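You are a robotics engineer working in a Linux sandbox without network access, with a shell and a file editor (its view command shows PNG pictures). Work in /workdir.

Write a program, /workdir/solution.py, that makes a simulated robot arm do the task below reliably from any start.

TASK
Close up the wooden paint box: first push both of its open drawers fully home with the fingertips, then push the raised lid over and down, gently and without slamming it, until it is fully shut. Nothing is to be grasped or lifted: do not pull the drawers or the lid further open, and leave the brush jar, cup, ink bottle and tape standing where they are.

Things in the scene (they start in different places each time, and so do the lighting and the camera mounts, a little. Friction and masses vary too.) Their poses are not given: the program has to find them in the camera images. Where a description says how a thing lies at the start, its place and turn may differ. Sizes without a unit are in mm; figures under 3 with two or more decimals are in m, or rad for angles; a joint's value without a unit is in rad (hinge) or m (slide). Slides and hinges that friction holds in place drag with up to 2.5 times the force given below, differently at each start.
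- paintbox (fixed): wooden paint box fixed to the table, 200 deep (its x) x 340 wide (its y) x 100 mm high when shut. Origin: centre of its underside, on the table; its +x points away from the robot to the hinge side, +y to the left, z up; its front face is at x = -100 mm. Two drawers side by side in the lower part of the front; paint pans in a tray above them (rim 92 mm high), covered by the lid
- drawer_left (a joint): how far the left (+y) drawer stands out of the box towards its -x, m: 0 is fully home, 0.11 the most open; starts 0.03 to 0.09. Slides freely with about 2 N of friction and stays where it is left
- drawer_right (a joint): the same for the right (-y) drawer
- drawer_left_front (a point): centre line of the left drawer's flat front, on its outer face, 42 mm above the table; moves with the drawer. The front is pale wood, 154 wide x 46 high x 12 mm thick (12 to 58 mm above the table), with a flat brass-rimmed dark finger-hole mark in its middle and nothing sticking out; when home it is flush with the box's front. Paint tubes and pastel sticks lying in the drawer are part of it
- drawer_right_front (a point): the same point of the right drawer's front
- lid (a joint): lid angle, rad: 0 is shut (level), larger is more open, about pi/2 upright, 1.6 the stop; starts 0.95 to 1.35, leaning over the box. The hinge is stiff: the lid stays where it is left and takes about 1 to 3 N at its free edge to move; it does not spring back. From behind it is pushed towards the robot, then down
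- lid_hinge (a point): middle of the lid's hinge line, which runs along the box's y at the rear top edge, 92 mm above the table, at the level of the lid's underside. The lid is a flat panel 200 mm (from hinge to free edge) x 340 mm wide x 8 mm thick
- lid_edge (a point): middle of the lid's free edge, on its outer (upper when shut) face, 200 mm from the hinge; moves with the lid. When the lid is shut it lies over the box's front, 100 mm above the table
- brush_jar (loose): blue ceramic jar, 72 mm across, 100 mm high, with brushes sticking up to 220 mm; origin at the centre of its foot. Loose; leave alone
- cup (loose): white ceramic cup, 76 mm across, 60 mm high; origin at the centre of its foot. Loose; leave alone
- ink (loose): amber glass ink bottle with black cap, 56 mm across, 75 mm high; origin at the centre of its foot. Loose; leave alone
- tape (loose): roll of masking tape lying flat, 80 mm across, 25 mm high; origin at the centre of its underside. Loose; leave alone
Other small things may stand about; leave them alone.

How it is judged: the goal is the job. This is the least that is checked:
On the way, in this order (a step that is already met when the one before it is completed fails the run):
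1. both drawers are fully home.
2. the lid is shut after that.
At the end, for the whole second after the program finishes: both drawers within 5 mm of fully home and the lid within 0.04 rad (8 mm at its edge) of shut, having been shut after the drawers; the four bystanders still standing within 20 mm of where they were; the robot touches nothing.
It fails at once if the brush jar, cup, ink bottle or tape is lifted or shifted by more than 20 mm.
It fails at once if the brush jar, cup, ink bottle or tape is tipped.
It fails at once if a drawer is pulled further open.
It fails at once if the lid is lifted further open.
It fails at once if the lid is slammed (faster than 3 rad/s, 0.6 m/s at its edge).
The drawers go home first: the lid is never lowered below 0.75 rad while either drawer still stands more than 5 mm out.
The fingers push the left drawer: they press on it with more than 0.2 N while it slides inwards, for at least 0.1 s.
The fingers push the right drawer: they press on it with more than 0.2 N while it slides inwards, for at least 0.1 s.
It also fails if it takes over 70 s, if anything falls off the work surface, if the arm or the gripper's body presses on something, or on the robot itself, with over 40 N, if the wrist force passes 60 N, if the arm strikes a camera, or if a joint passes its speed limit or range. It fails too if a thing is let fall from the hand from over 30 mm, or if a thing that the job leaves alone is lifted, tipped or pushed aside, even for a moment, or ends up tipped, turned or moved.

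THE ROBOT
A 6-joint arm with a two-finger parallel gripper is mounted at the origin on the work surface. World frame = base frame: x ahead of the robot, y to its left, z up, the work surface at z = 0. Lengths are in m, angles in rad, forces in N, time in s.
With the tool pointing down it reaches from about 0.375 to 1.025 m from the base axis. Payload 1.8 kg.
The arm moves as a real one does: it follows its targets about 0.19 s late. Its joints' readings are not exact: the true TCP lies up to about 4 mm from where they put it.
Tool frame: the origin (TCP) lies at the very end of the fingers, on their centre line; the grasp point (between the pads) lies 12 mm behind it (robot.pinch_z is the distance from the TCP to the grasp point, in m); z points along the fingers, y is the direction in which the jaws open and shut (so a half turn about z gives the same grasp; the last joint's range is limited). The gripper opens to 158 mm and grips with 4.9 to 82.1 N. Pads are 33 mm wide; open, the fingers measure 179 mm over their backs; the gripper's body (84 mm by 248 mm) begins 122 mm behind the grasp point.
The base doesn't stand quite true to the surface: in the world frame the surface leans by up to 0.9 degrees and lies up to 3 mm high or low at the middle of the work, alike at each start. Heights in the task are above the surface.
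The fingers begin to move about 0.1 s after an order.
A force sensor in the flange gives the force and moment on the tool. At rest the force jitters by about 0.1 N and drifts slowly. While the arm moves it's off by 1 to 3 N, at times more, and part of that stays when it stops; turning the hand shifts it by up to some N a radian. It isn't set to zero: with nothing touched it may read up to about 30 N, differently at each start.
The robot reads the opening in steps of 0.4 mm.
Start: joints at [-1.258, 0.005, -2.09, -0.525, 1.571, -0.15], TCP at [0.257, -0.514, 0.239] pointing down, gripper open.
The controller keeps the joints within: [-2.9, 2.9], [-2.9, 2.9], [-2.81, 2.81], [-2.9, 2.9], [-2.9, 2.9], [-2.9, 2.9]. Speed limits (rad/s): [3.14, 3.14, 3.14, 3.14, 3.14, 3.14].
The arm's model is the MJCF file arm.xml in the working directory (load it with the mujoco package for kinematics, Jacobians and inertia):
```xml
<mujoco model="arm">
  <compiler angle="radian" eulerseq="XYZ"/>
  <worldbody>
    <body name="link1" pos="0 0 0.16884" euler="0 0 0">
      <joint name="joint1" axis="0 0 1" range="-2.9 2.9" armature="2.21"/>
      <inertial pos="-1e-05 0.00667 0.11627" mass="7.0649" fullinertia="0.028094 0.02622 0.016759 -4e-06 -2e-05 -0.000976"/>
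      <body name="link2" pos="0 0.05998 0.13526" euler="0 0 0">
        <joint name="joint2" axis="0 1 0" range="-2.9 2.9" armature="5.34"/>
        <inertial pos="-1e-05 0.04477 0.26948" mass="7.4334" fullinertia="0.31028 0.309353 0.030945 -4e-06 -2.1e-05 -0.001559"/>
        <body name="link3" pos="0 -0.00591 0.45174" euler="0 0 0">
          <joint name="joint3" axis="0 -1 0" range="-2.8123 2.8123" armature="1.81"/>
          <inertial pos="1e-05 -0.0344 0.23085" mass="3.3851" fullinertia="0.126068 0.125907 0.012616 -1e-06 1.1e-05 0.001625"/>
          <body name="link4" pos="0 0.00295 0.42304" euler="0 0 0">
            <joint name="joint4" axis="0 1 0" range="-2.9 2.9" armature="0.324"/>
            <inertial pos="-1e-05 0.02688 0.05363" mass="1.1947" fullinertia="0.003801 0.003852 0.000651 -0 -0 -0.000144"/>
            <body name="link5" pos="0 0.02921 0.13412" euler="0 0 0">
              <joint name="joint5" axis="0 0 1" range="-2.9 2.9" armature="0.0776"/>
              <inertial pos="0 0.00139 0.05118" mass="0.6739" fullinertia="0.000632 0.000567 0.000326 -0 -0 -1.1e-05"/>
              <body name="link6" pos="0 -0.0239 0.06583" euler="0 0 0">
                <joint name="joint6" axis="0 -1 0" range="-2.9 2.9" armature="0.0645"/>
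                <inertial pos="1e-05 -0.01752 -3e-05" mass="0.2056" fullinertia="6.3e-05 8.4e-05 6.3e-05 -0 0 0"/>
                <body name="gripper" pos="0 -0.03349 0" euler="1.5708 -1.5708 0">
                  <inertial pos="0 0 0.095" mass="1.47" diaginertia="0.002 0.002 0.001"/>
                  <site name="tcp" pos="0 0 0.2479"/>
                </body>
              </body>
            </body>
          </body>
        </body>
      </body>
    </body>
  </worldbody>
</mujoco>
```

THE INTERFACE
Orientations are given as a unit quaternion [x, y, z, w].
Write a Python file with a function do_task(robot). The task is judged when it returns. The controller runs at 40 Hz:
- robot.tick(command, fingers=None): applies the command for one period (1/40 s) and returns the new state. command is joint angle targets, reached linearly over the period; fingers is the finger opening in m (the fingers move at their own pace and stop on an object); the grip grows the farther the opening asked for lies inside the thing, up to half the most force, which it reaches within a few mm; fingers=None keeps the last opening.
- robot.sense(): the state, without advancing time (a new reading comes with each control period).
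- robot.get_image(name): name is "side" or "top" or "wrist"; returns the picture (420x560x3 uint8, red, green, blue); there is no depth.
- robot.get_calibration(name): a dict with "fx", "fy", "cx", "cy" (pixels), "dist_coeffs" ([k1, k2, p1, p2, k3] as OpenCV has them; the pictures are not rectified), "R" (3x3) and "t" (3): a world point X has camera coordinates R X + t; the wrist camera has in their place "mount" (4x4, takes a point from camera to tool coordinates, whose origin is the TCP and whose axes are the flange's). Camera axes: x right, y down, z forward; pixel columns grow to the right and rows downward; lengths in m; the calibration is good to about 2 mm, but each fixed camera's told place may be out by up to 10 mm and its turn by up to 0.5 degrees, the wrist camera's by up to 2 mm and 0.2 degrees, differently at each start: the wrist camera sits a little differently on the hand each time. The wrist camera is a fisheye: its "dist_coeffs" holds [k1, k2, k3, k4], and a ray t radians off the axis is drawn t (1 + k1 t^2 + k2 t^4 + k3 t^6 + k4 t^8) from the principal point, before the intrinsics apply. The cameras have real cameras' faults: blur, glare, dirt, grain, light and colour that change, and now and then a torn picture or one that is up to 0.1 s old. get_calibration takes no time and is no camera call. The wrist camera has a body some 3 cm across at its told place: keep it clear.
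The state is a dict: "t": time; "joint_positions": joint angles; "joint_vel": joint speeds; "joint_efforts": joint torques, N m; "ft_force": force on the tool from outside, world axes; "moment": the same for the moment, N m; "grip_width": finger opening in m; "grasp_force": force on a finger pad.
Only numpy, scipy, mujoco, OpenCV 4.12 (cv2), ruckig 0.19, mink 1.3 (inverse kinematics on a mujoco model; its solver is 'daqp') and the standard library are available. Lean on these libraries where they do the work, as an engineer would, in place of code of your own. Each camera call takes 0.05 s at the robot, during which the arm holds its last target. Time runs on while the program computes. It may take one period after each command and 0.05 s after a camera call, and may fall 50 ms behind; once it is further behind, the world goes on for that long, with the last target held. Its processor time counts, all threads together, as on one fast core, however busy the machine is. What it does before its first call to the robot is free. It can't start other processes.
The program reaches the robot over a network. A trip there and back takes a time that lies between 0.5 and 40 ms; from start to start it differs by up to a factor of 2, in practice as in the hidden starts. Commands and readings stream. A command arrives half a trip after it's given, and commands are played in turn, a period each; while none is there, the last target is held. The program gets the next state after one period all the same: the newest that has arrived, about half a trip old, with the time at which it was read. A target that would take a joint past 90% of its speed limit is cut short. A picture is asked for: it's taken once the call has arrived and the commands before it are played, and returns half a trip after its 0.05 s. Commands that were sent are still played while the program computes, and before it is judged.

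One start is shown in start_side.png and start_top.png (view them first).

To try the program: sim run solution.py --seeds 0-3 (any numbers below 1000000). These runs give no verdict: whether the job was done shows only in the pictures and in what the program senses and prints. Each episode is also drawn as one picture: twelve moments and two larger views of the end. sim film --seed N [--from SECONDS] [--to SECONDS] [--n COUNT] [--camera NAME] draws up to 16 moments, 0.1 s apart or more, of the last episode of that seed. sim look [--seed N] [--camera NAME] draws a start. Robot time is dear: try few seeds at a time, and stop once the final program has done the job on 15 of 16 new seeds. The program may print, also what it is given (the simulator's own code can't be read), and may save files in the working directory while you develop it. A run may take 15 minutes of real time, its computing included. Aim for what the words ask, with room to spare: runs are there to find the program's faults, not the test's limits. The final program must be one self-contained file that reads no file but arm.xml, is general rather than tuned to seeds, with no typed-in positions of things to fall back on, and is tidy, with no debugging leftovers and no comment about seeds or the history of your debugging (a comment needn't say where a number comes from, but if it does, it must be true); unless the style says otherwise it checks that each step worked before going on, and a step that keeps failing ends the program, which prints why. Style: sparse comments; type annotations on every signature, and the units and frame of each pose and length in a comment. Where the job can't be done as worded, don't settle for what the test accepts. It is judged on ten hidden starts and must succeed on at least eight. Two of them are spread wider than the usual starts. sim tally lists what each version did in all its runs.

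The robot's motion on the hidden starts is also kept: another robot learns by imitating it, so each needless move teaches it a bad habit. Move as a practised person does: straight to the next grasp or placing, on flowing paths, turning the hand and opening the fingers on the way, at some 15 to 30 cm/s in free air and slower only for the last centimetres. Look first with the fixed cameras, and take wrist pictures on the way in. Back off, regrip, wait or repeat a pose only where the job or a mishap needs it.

View /workdir/start_side.png

View /workdir/start_top.png

```bash
cd /workdir; ls -la; cat arm.xml | head -5; sim --help; sim run --help; sim look --help; sim film --help; nproc; python -V; pip list 2>/dev/null
```

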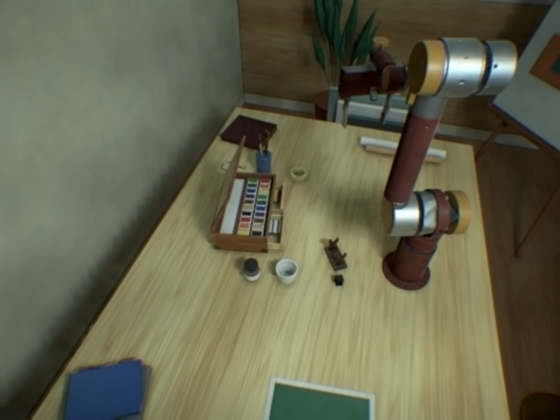

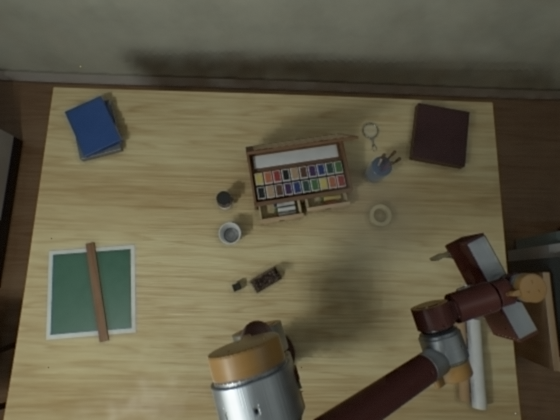

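```text
total 492
drwxr-xr-x  3 agent agent   4096 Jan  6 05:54 .
drwxr-xr-x 23 root  root    4096 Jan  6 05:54 ..
-rw-r--r--  1 agent agent   2087 Jan  1  1970 arm.xml
drwxr-xr-x  2 agent agent   4096 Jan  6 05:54 pics
-rw-r--r--  1 agent agent 252205 Jan  1  1970 start_side.png
-rw-r--r--  1 agent agent 229614 Jan  1  1970 start_top.png
<mujoco model="arm">
  <compiler angle="radian" eulerseq="XYZ"/>
  <worldbody>
    <body name="link1" pos="0 0 0.16884" euler="0 0 0">
      <joint name="joint1" axis="0 0 1" range="-2.9 2.9" armature="2.21"/>
usage: sim [-h] {run,look,film,tally} ...

positional arguments:
  {run,look,film,tally}

options:
  -h, --help            show this help message and exit
usage: sim run [-h] [--seeds SEEDS] [--film] program

positional arguments:
  program

options:
  -h, --help     show this help message and exit
  --seeds SEEDS
  --film
usage: sim look [-h] [--seed SEED] [--camera CAMERA]

options:
  -h, --help       show this help message and exit
  --seed SEED
  --camera CAMERA
usage: sim film [-h] [--seed SEED] [--from START] [--to STOP] [--n N]
                [--camera CAMERA]

options:
  -h, --help       show this help message and exit
  --seed SEED
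  --from START
  --to STOP
  --n N
  --camera CAMERA
4
Python 3.13.15
```

```bash
cd /workdir; for s in 0 1 2 3; do sim look --seed $s; done; sim look --seed 0 --camera wrist; ls -la pics; python -c "import PIL, matplotlib"
```

```text
picture: /workdir/pics/look_1.png
picture: /workdir/pics/look_2.png
picture: /workdir/pics/look_3.png
picture: /workdir/pics/look_4.png
picture: /workdir/pics/look_5.png
total 1336
drwxr-xr-x 2 agent agent   4096 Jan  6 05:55 .
drwxr-xr-x 3 agent agent   4096 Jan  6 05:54 ..
-rw-r--r-- 1 agent agent 262935 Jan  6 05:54 look_1.png
-rw-r--r-- 1 agent agent 257669 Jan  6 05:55 look_2.png
-rw-r--r-- 1 agent agent 264941 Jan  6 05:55 look_3.png
-rw-r--r-- 1 agent agent 258753 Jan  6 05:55 look_4.png
-rw-r--r-- 1 agent agent 305928 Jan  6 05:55 look_5.png
Traceback (most recent call last):
  File "<string>", line 1, in <module>
    import PIL, matplotlib
ModuleNotFoundError: No module named 'matplotlib'
```

```bash
cd /workdir; python -c "
import cv2,numpy as np
im=[cv2.imread(f'pics/look_{i}.png') for i in range(1,6)]
print([i.shape for i in im])
cv2.imwrite('m.png',np.vstack([np.hstack(im[:3]),np.hstack(im[3:]+[im[0]*0])]))"
```

View /workdir/m.png

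```text
[(420, 560, 3), (420, 560, 3), (420, 560, 3), (420, 560, 3), (420, 560, 3)]
```

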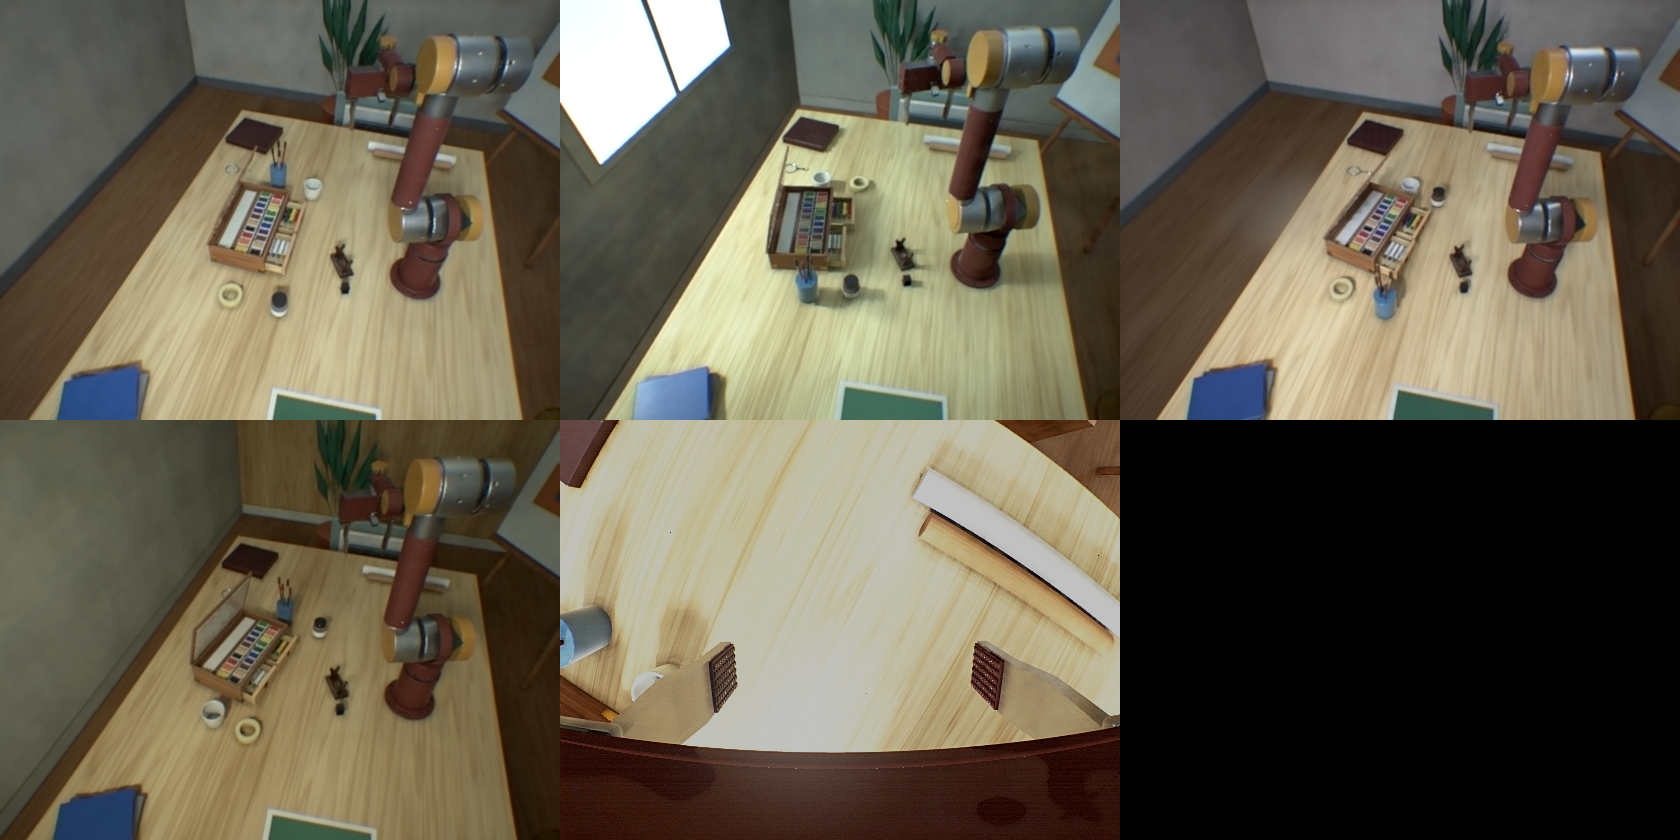

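```bash
cd /workdir; mkdir -p data; cat > cap.py <<'E'
import pickle, time, numpy as np
def do_task(robot):
    d={'state':robot.sense(),'pinch':robot.pinch_z}
    for n in ('top','side','wrist'):
        d[n]=[robot.get_image(n) for _ in range(3 if n!='wrist' else 1)]
        d[n+'_cal']=robot.get_calibration(n)
    print(d['state']); print(d['top_cal'],d['side_cal'],d['wrist_cal'])
    print([a for a in dir(robot) if not a.startswith('_')])
    pickle.dump(d,open('data/c_%d.pkl'%time.time_ns(),'wb'))
E
time sim run cap.py --seeds 0; ls data
```

```text
seed 0: ran (1.67 s)
  peaks (forces smoothed over 0.04 s; joint_speed as a share of its limit): {'wrist_N': 0.14, 'joint_speed': 0.0}
  printed:
    {'t': 0.0, 'joint_positions': array([-1.25745031,  0.00550687, -2.09046476, -0.51832791,  1.57088789,
           -0.15055459]), 'joint_vel': array([-2.11357006e-03, -6.14914084e-04, -2.79618799e-04, -1.08397297e-03,
           -5.35867650e-03,  8.88454198e-05]), 'joint_efforts': array([-9.91554696e-02, -3.82312401e+01,  3.10433433e+01, -5.53371836e+00,
           -1.83150126e-02,  1.14644950e-02]), 'ft_force': array([  8.81263277,  16.45027495, -27.52310491]), 'moment': array([ 0.50789692, -0.04057278,  0.13902951]), 'grasp_force': 0.0, 'grip_width': 0.15793200000000002}
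    {'fx': 372.64500000000004, 'fy': 372.64500000000004, 'cx': 279.5, 'cy': 209.5, 'dist_coeffs': array([-0.05,  0.06,  0.  ,  0.  ,  0.  ]), 'R': array([[-0.02793525, -0.99960722, -0.00224375],
           [-0.97653255,  0.02776979, -0.21357202],
           [ 0.21355044, -0.00377509, -0.97692475]]), 't': array([5.80554798e-04, 5.18015982e-01, 1.24110691e+00])} {'fx': 372.89000000000004, 'fy': 372.89000000000004, 'cx': 279.5, 'cy': 209.5, 'dist_coeffs': array([-0.05,  0.06,  0.  ,  0.  ,  0.  ]), 'R': array([[-0.9588389 , -0.28376709,  0.01020844],
           [-0.21183124,  0.69090394, -0.69121579],
           [ 0.18909124, -0.66492705, -0.7225763 ]]), 't': array([0.46295034, 0.22952377, 1.28359881])} {'fx': 366.8875, 'fy': 366.625, 'cx': 279.5, 'cy': 209.5, 'dist_coeffs': array([-0.012,  0.   ,  0.   ,  0.   ]), 'mount': array([[-3.99083586e-04, -9.79634597e-01, -2.00788187e-01,
             7.01678972e-02],
           [ 9.99999920e-01, -3.85487353e-04, -1.06813089e-04,
            -1.00018019e-02],
           [ 2.72364909e-05, -2.00788214e-01,  9.79634673e-01,
            -2.27914603e-01],
           [ 0.00000000e+00,  0.00000000e+00,  0.00000000e+00,
             1.00000000e+00]])}
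    ['MotionError', 'get_calibration', 'get_image', 'pinch_z', 'sense', 'tick']
1 run
c_1799214948250298963.pkl

real	0m9.161s
user	0m0.057s
sys	0m0.004s
```

```bash
cd /workdir; sed -i '/print(/d' cap.py; time sim run cap.py --seeds 1-19 | grep -c ran; i=0; for f in $(ls data/c_* | sort); do mv $f data/s$i.pkl; i=$((i+1)); done; python -c "
import cv2,numpy as np,pickle
D=[pickle.load(open(f'data/s{i}.pkl','rb')) for i in range(20)]
ims=[cv2.resize(d['top'][0][70:310,150:450,::-1],None,fx=1.3,fy=1.3,interpolation=cv2.INTER_CUBIC) for d in D]
cv2.imwrite('m.png',np.vstack([np.hstack(ims[i*5:i*5+5]) for i in range(4)]))
ims=[cv2.resize(d['side'][0][100:340,130:430,::-1],None,fx=1.3,fy=1.3,interpolation=cv2.INTER_CUBIC) for d in D]
cv2.imwrite('m2.png',np.vstack([np.hstack(ims[i*5:i*5+5]) for i in range(4)]))
for d in D[:6]:
  print([np.round(-d[n]['R'].T@d[n]['t'],3) for n in ('top_cal','side_cal')], d['pinch'], d['top_cal']['fx'])
"
```

View /workdir/m.png

View /workdir/m2.png

```text
19
[array([ 0.241, -0.009,  1.323]), array([0.25 , 0.826, 1.081])] 0.0115 372.64500000000004
[array([0.233, 0.018, 1.351]), array([0.247, 0.847, 1.119])] 0.0115 372.64500000000004
[array([0.218, 0.003, 1.341]), array([0.249, 0.84 , 1.096])] 0.0115 372.64500000000004
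[array([2.460e-01, 1.000e-03, 1.351e+00]), array([0.229, 0.854, 1.084])] 0.0115 372.64500000000004
[array([ 0.22 , -0.011,  1.342]), array([0.265, 0.812, 1.111])] 0.0115 372.64500000000004
[array([0.23 , 0.014, 1.331]), array([0.23 , 0.837, 1.104])] 0.0115 372.64500000000004

real	1m2.951s
user	0m0.042s
sys	0m0.014s
```

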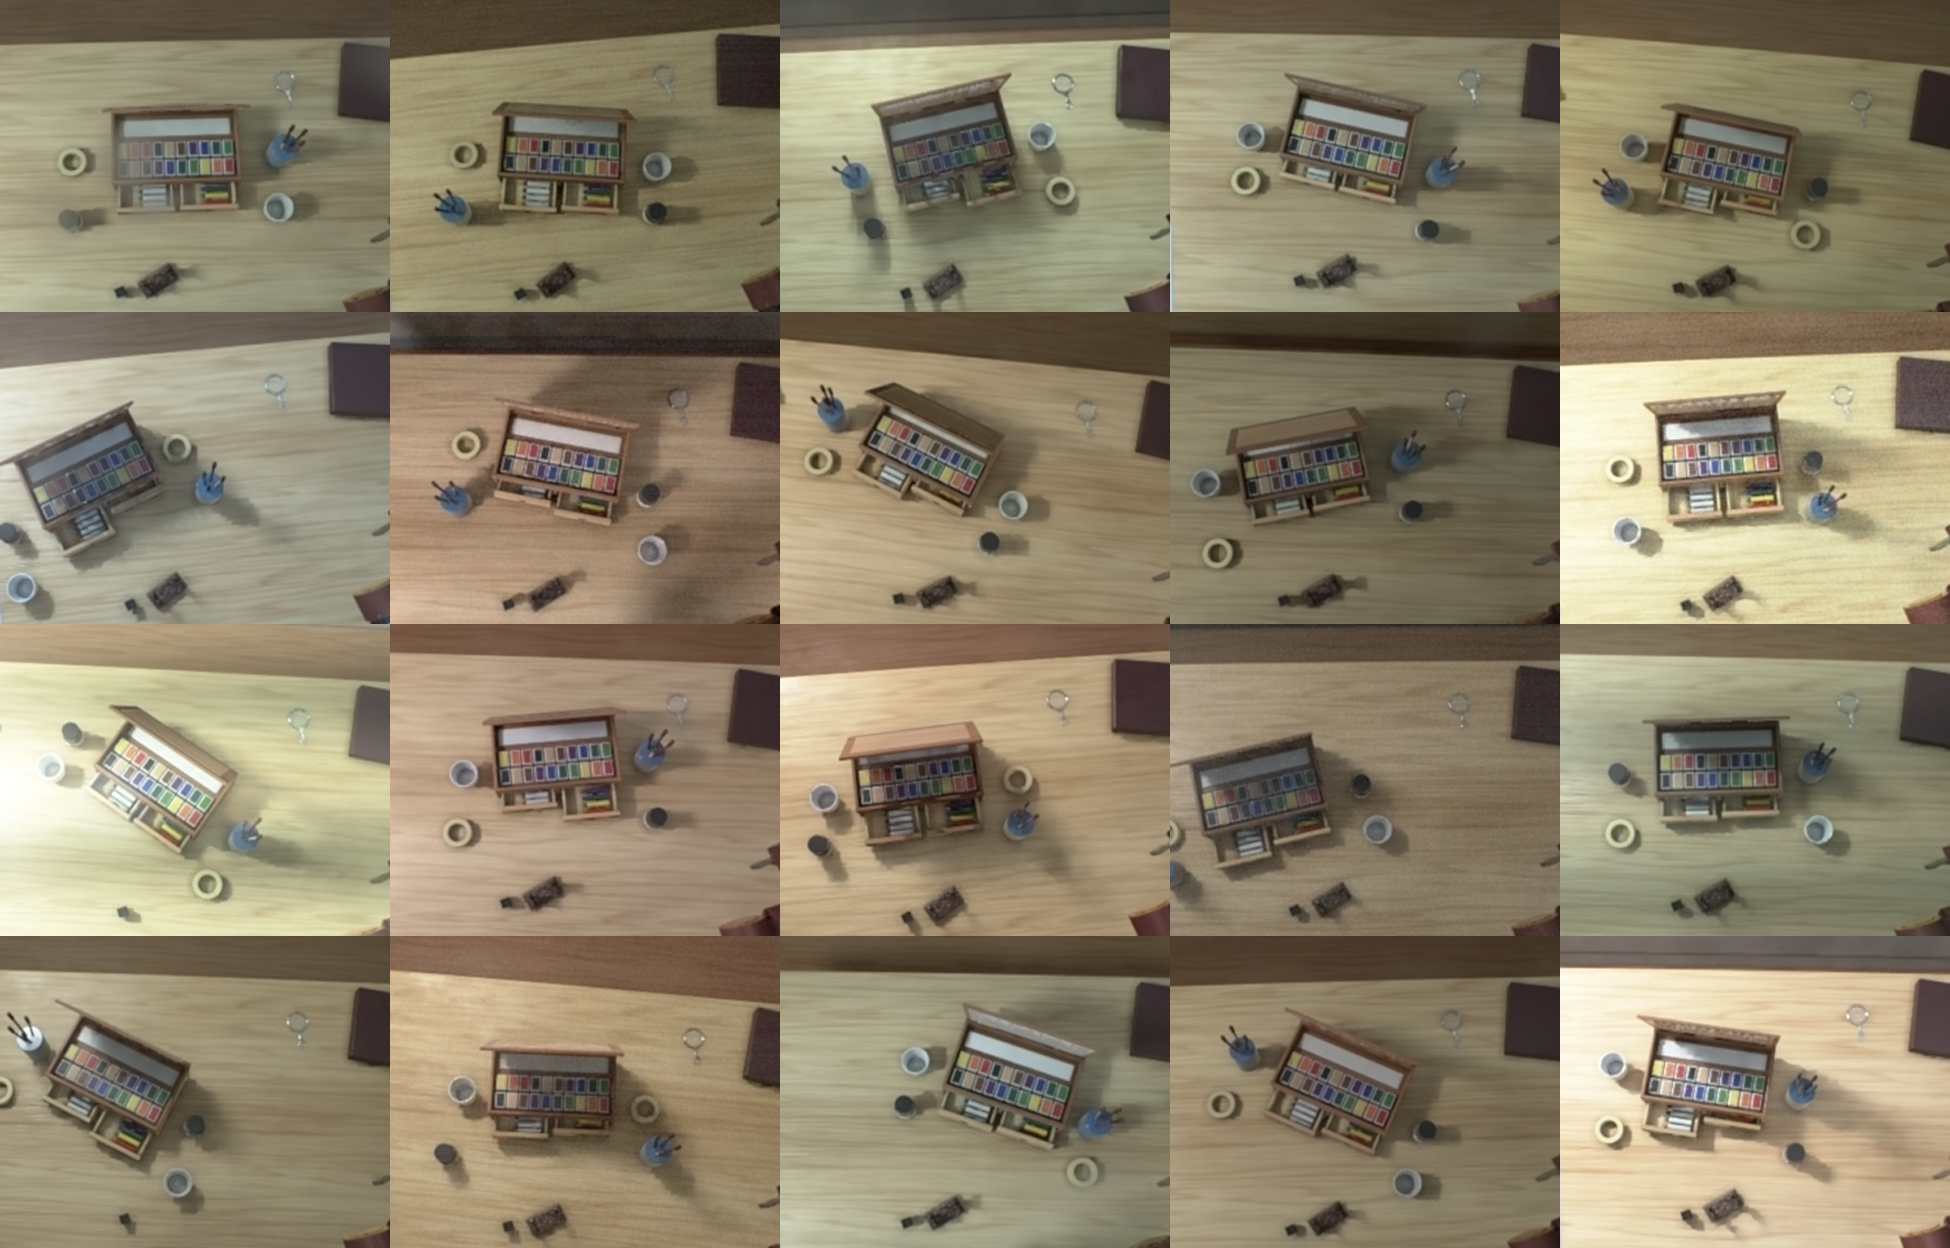

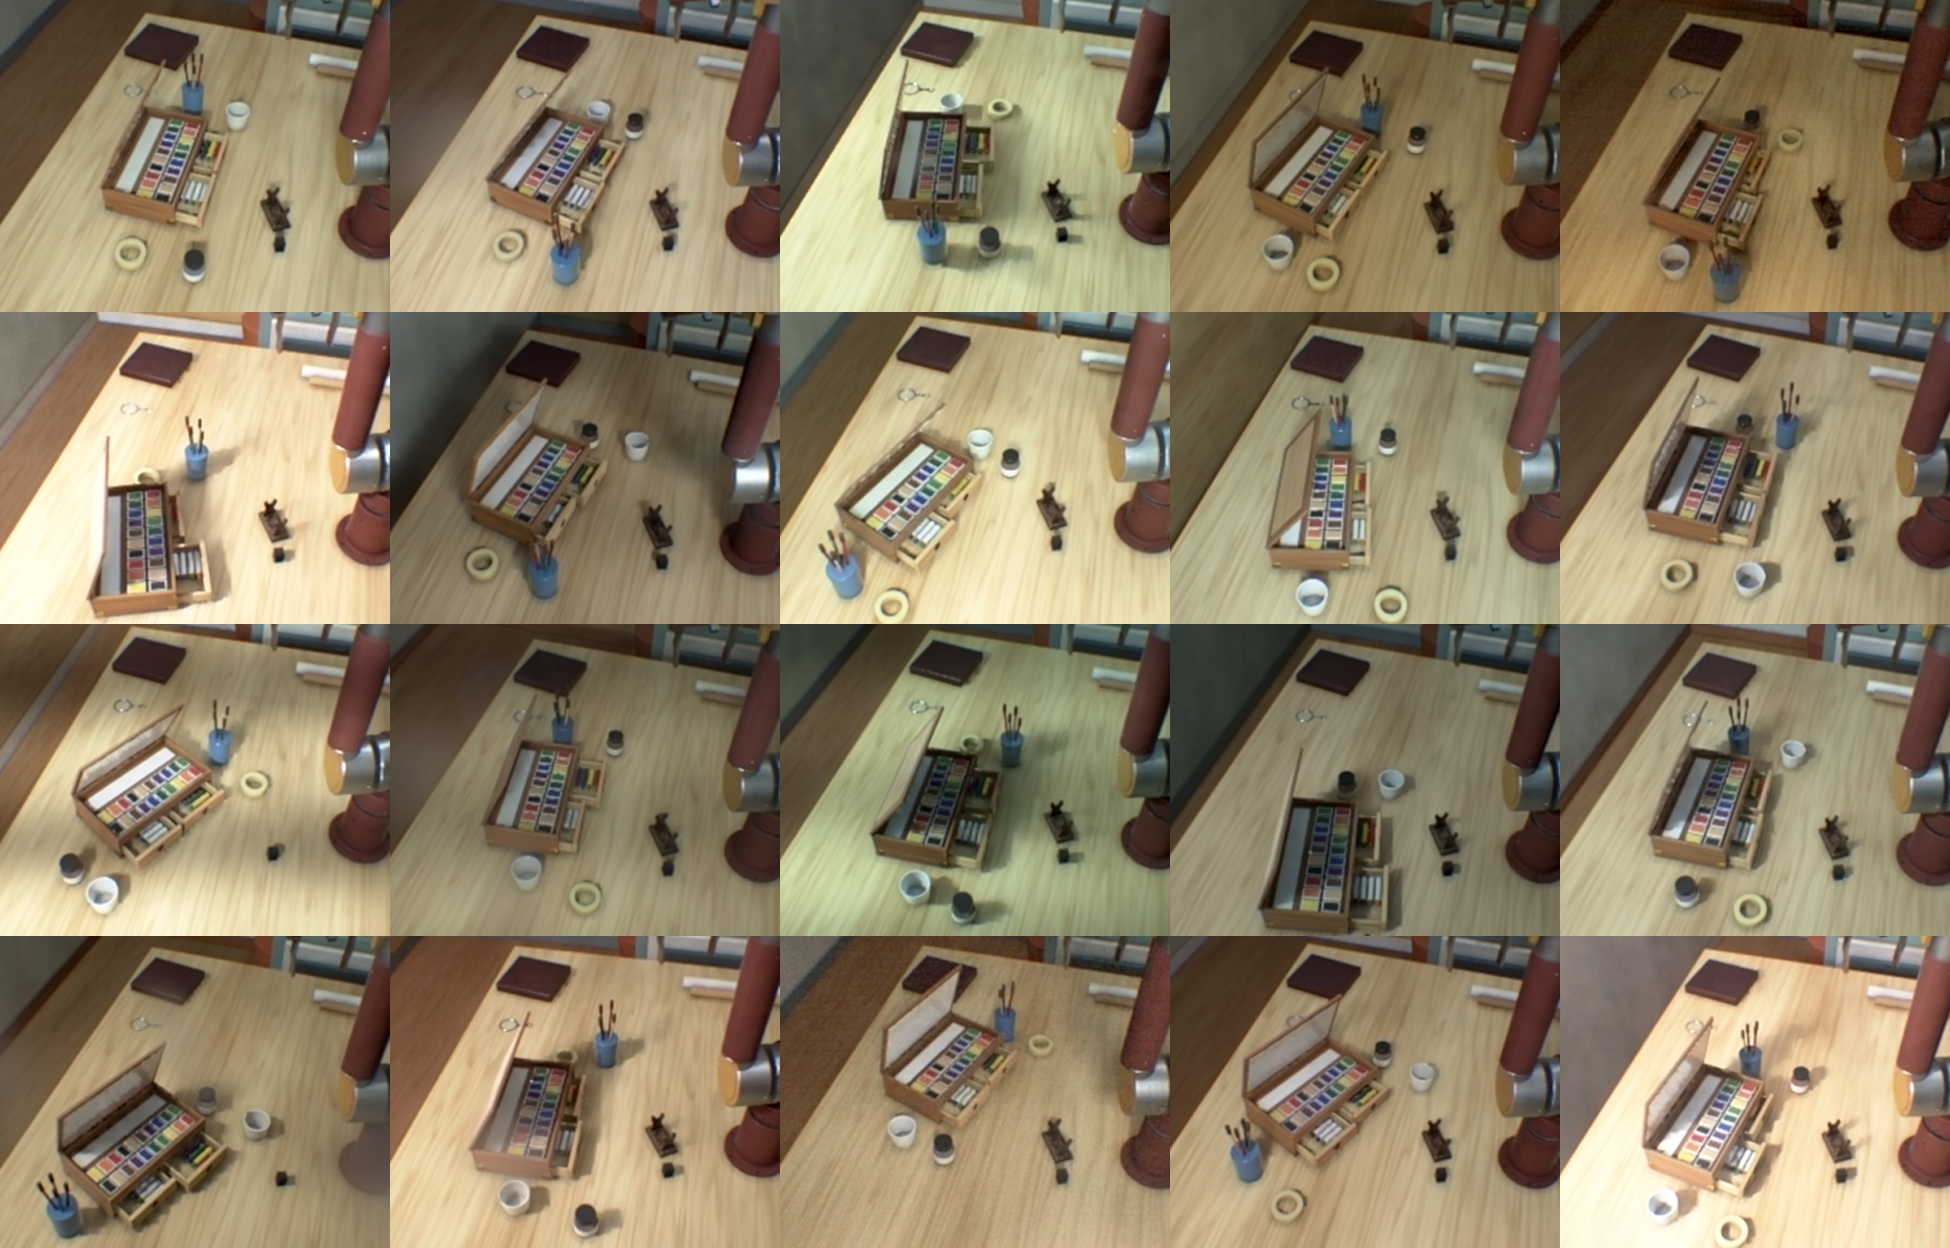

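```bash
cd /workdir; cat > dev.py <<'E'
import cv2,numpy as np,pickle
def load(i): return pickle.load(open(f'data/s{i}.pkl','rb'))
def proj(c,P):
    X=P@c['R'].T+c['t']; x=X[...,:2]/X[...,2:]; r2=(x**2).sum(-1,keepdims=True)
    k=c['dist_coeffs']; x=x*(1+k[0]*r2+k[1]*r2**2+k[4]*r2**3)
    return x*[c['fx'],c['fy']]+[c['cx'],c['cy']]
def rect(im,c,pose,z,hx=.25,hy=.25,res=.001):
    u,v=np.meshgrid(np.arange(hy,-hy,-res),np.arange(hx,-hx,-res))
    cs,sn=np.cos(pose[2]),np.sin(pose[2])
    P=np.stack([pose[0]+cs*v-sn*u,pose[1]+sn*v+cs*u,0*u+z],-1)
    return cv2.remap(im,proj(c,P).astype('f4'),None,cv2.INTER_CUBIC)
E
python -c "
from dev import *
o=[]
for i in (0,14,19):
  d=load(i); o.append(np.vstack([rect(np.mean(d[n],0).astype('u1'),d[n+'_cal'],(.63,0,0),.09,.22,.25,.0008) for n in ('top','side')]))
cv2.imwrite('m.png',np.hstack(o)[...,::-1])"
```

View /workdir/m.png

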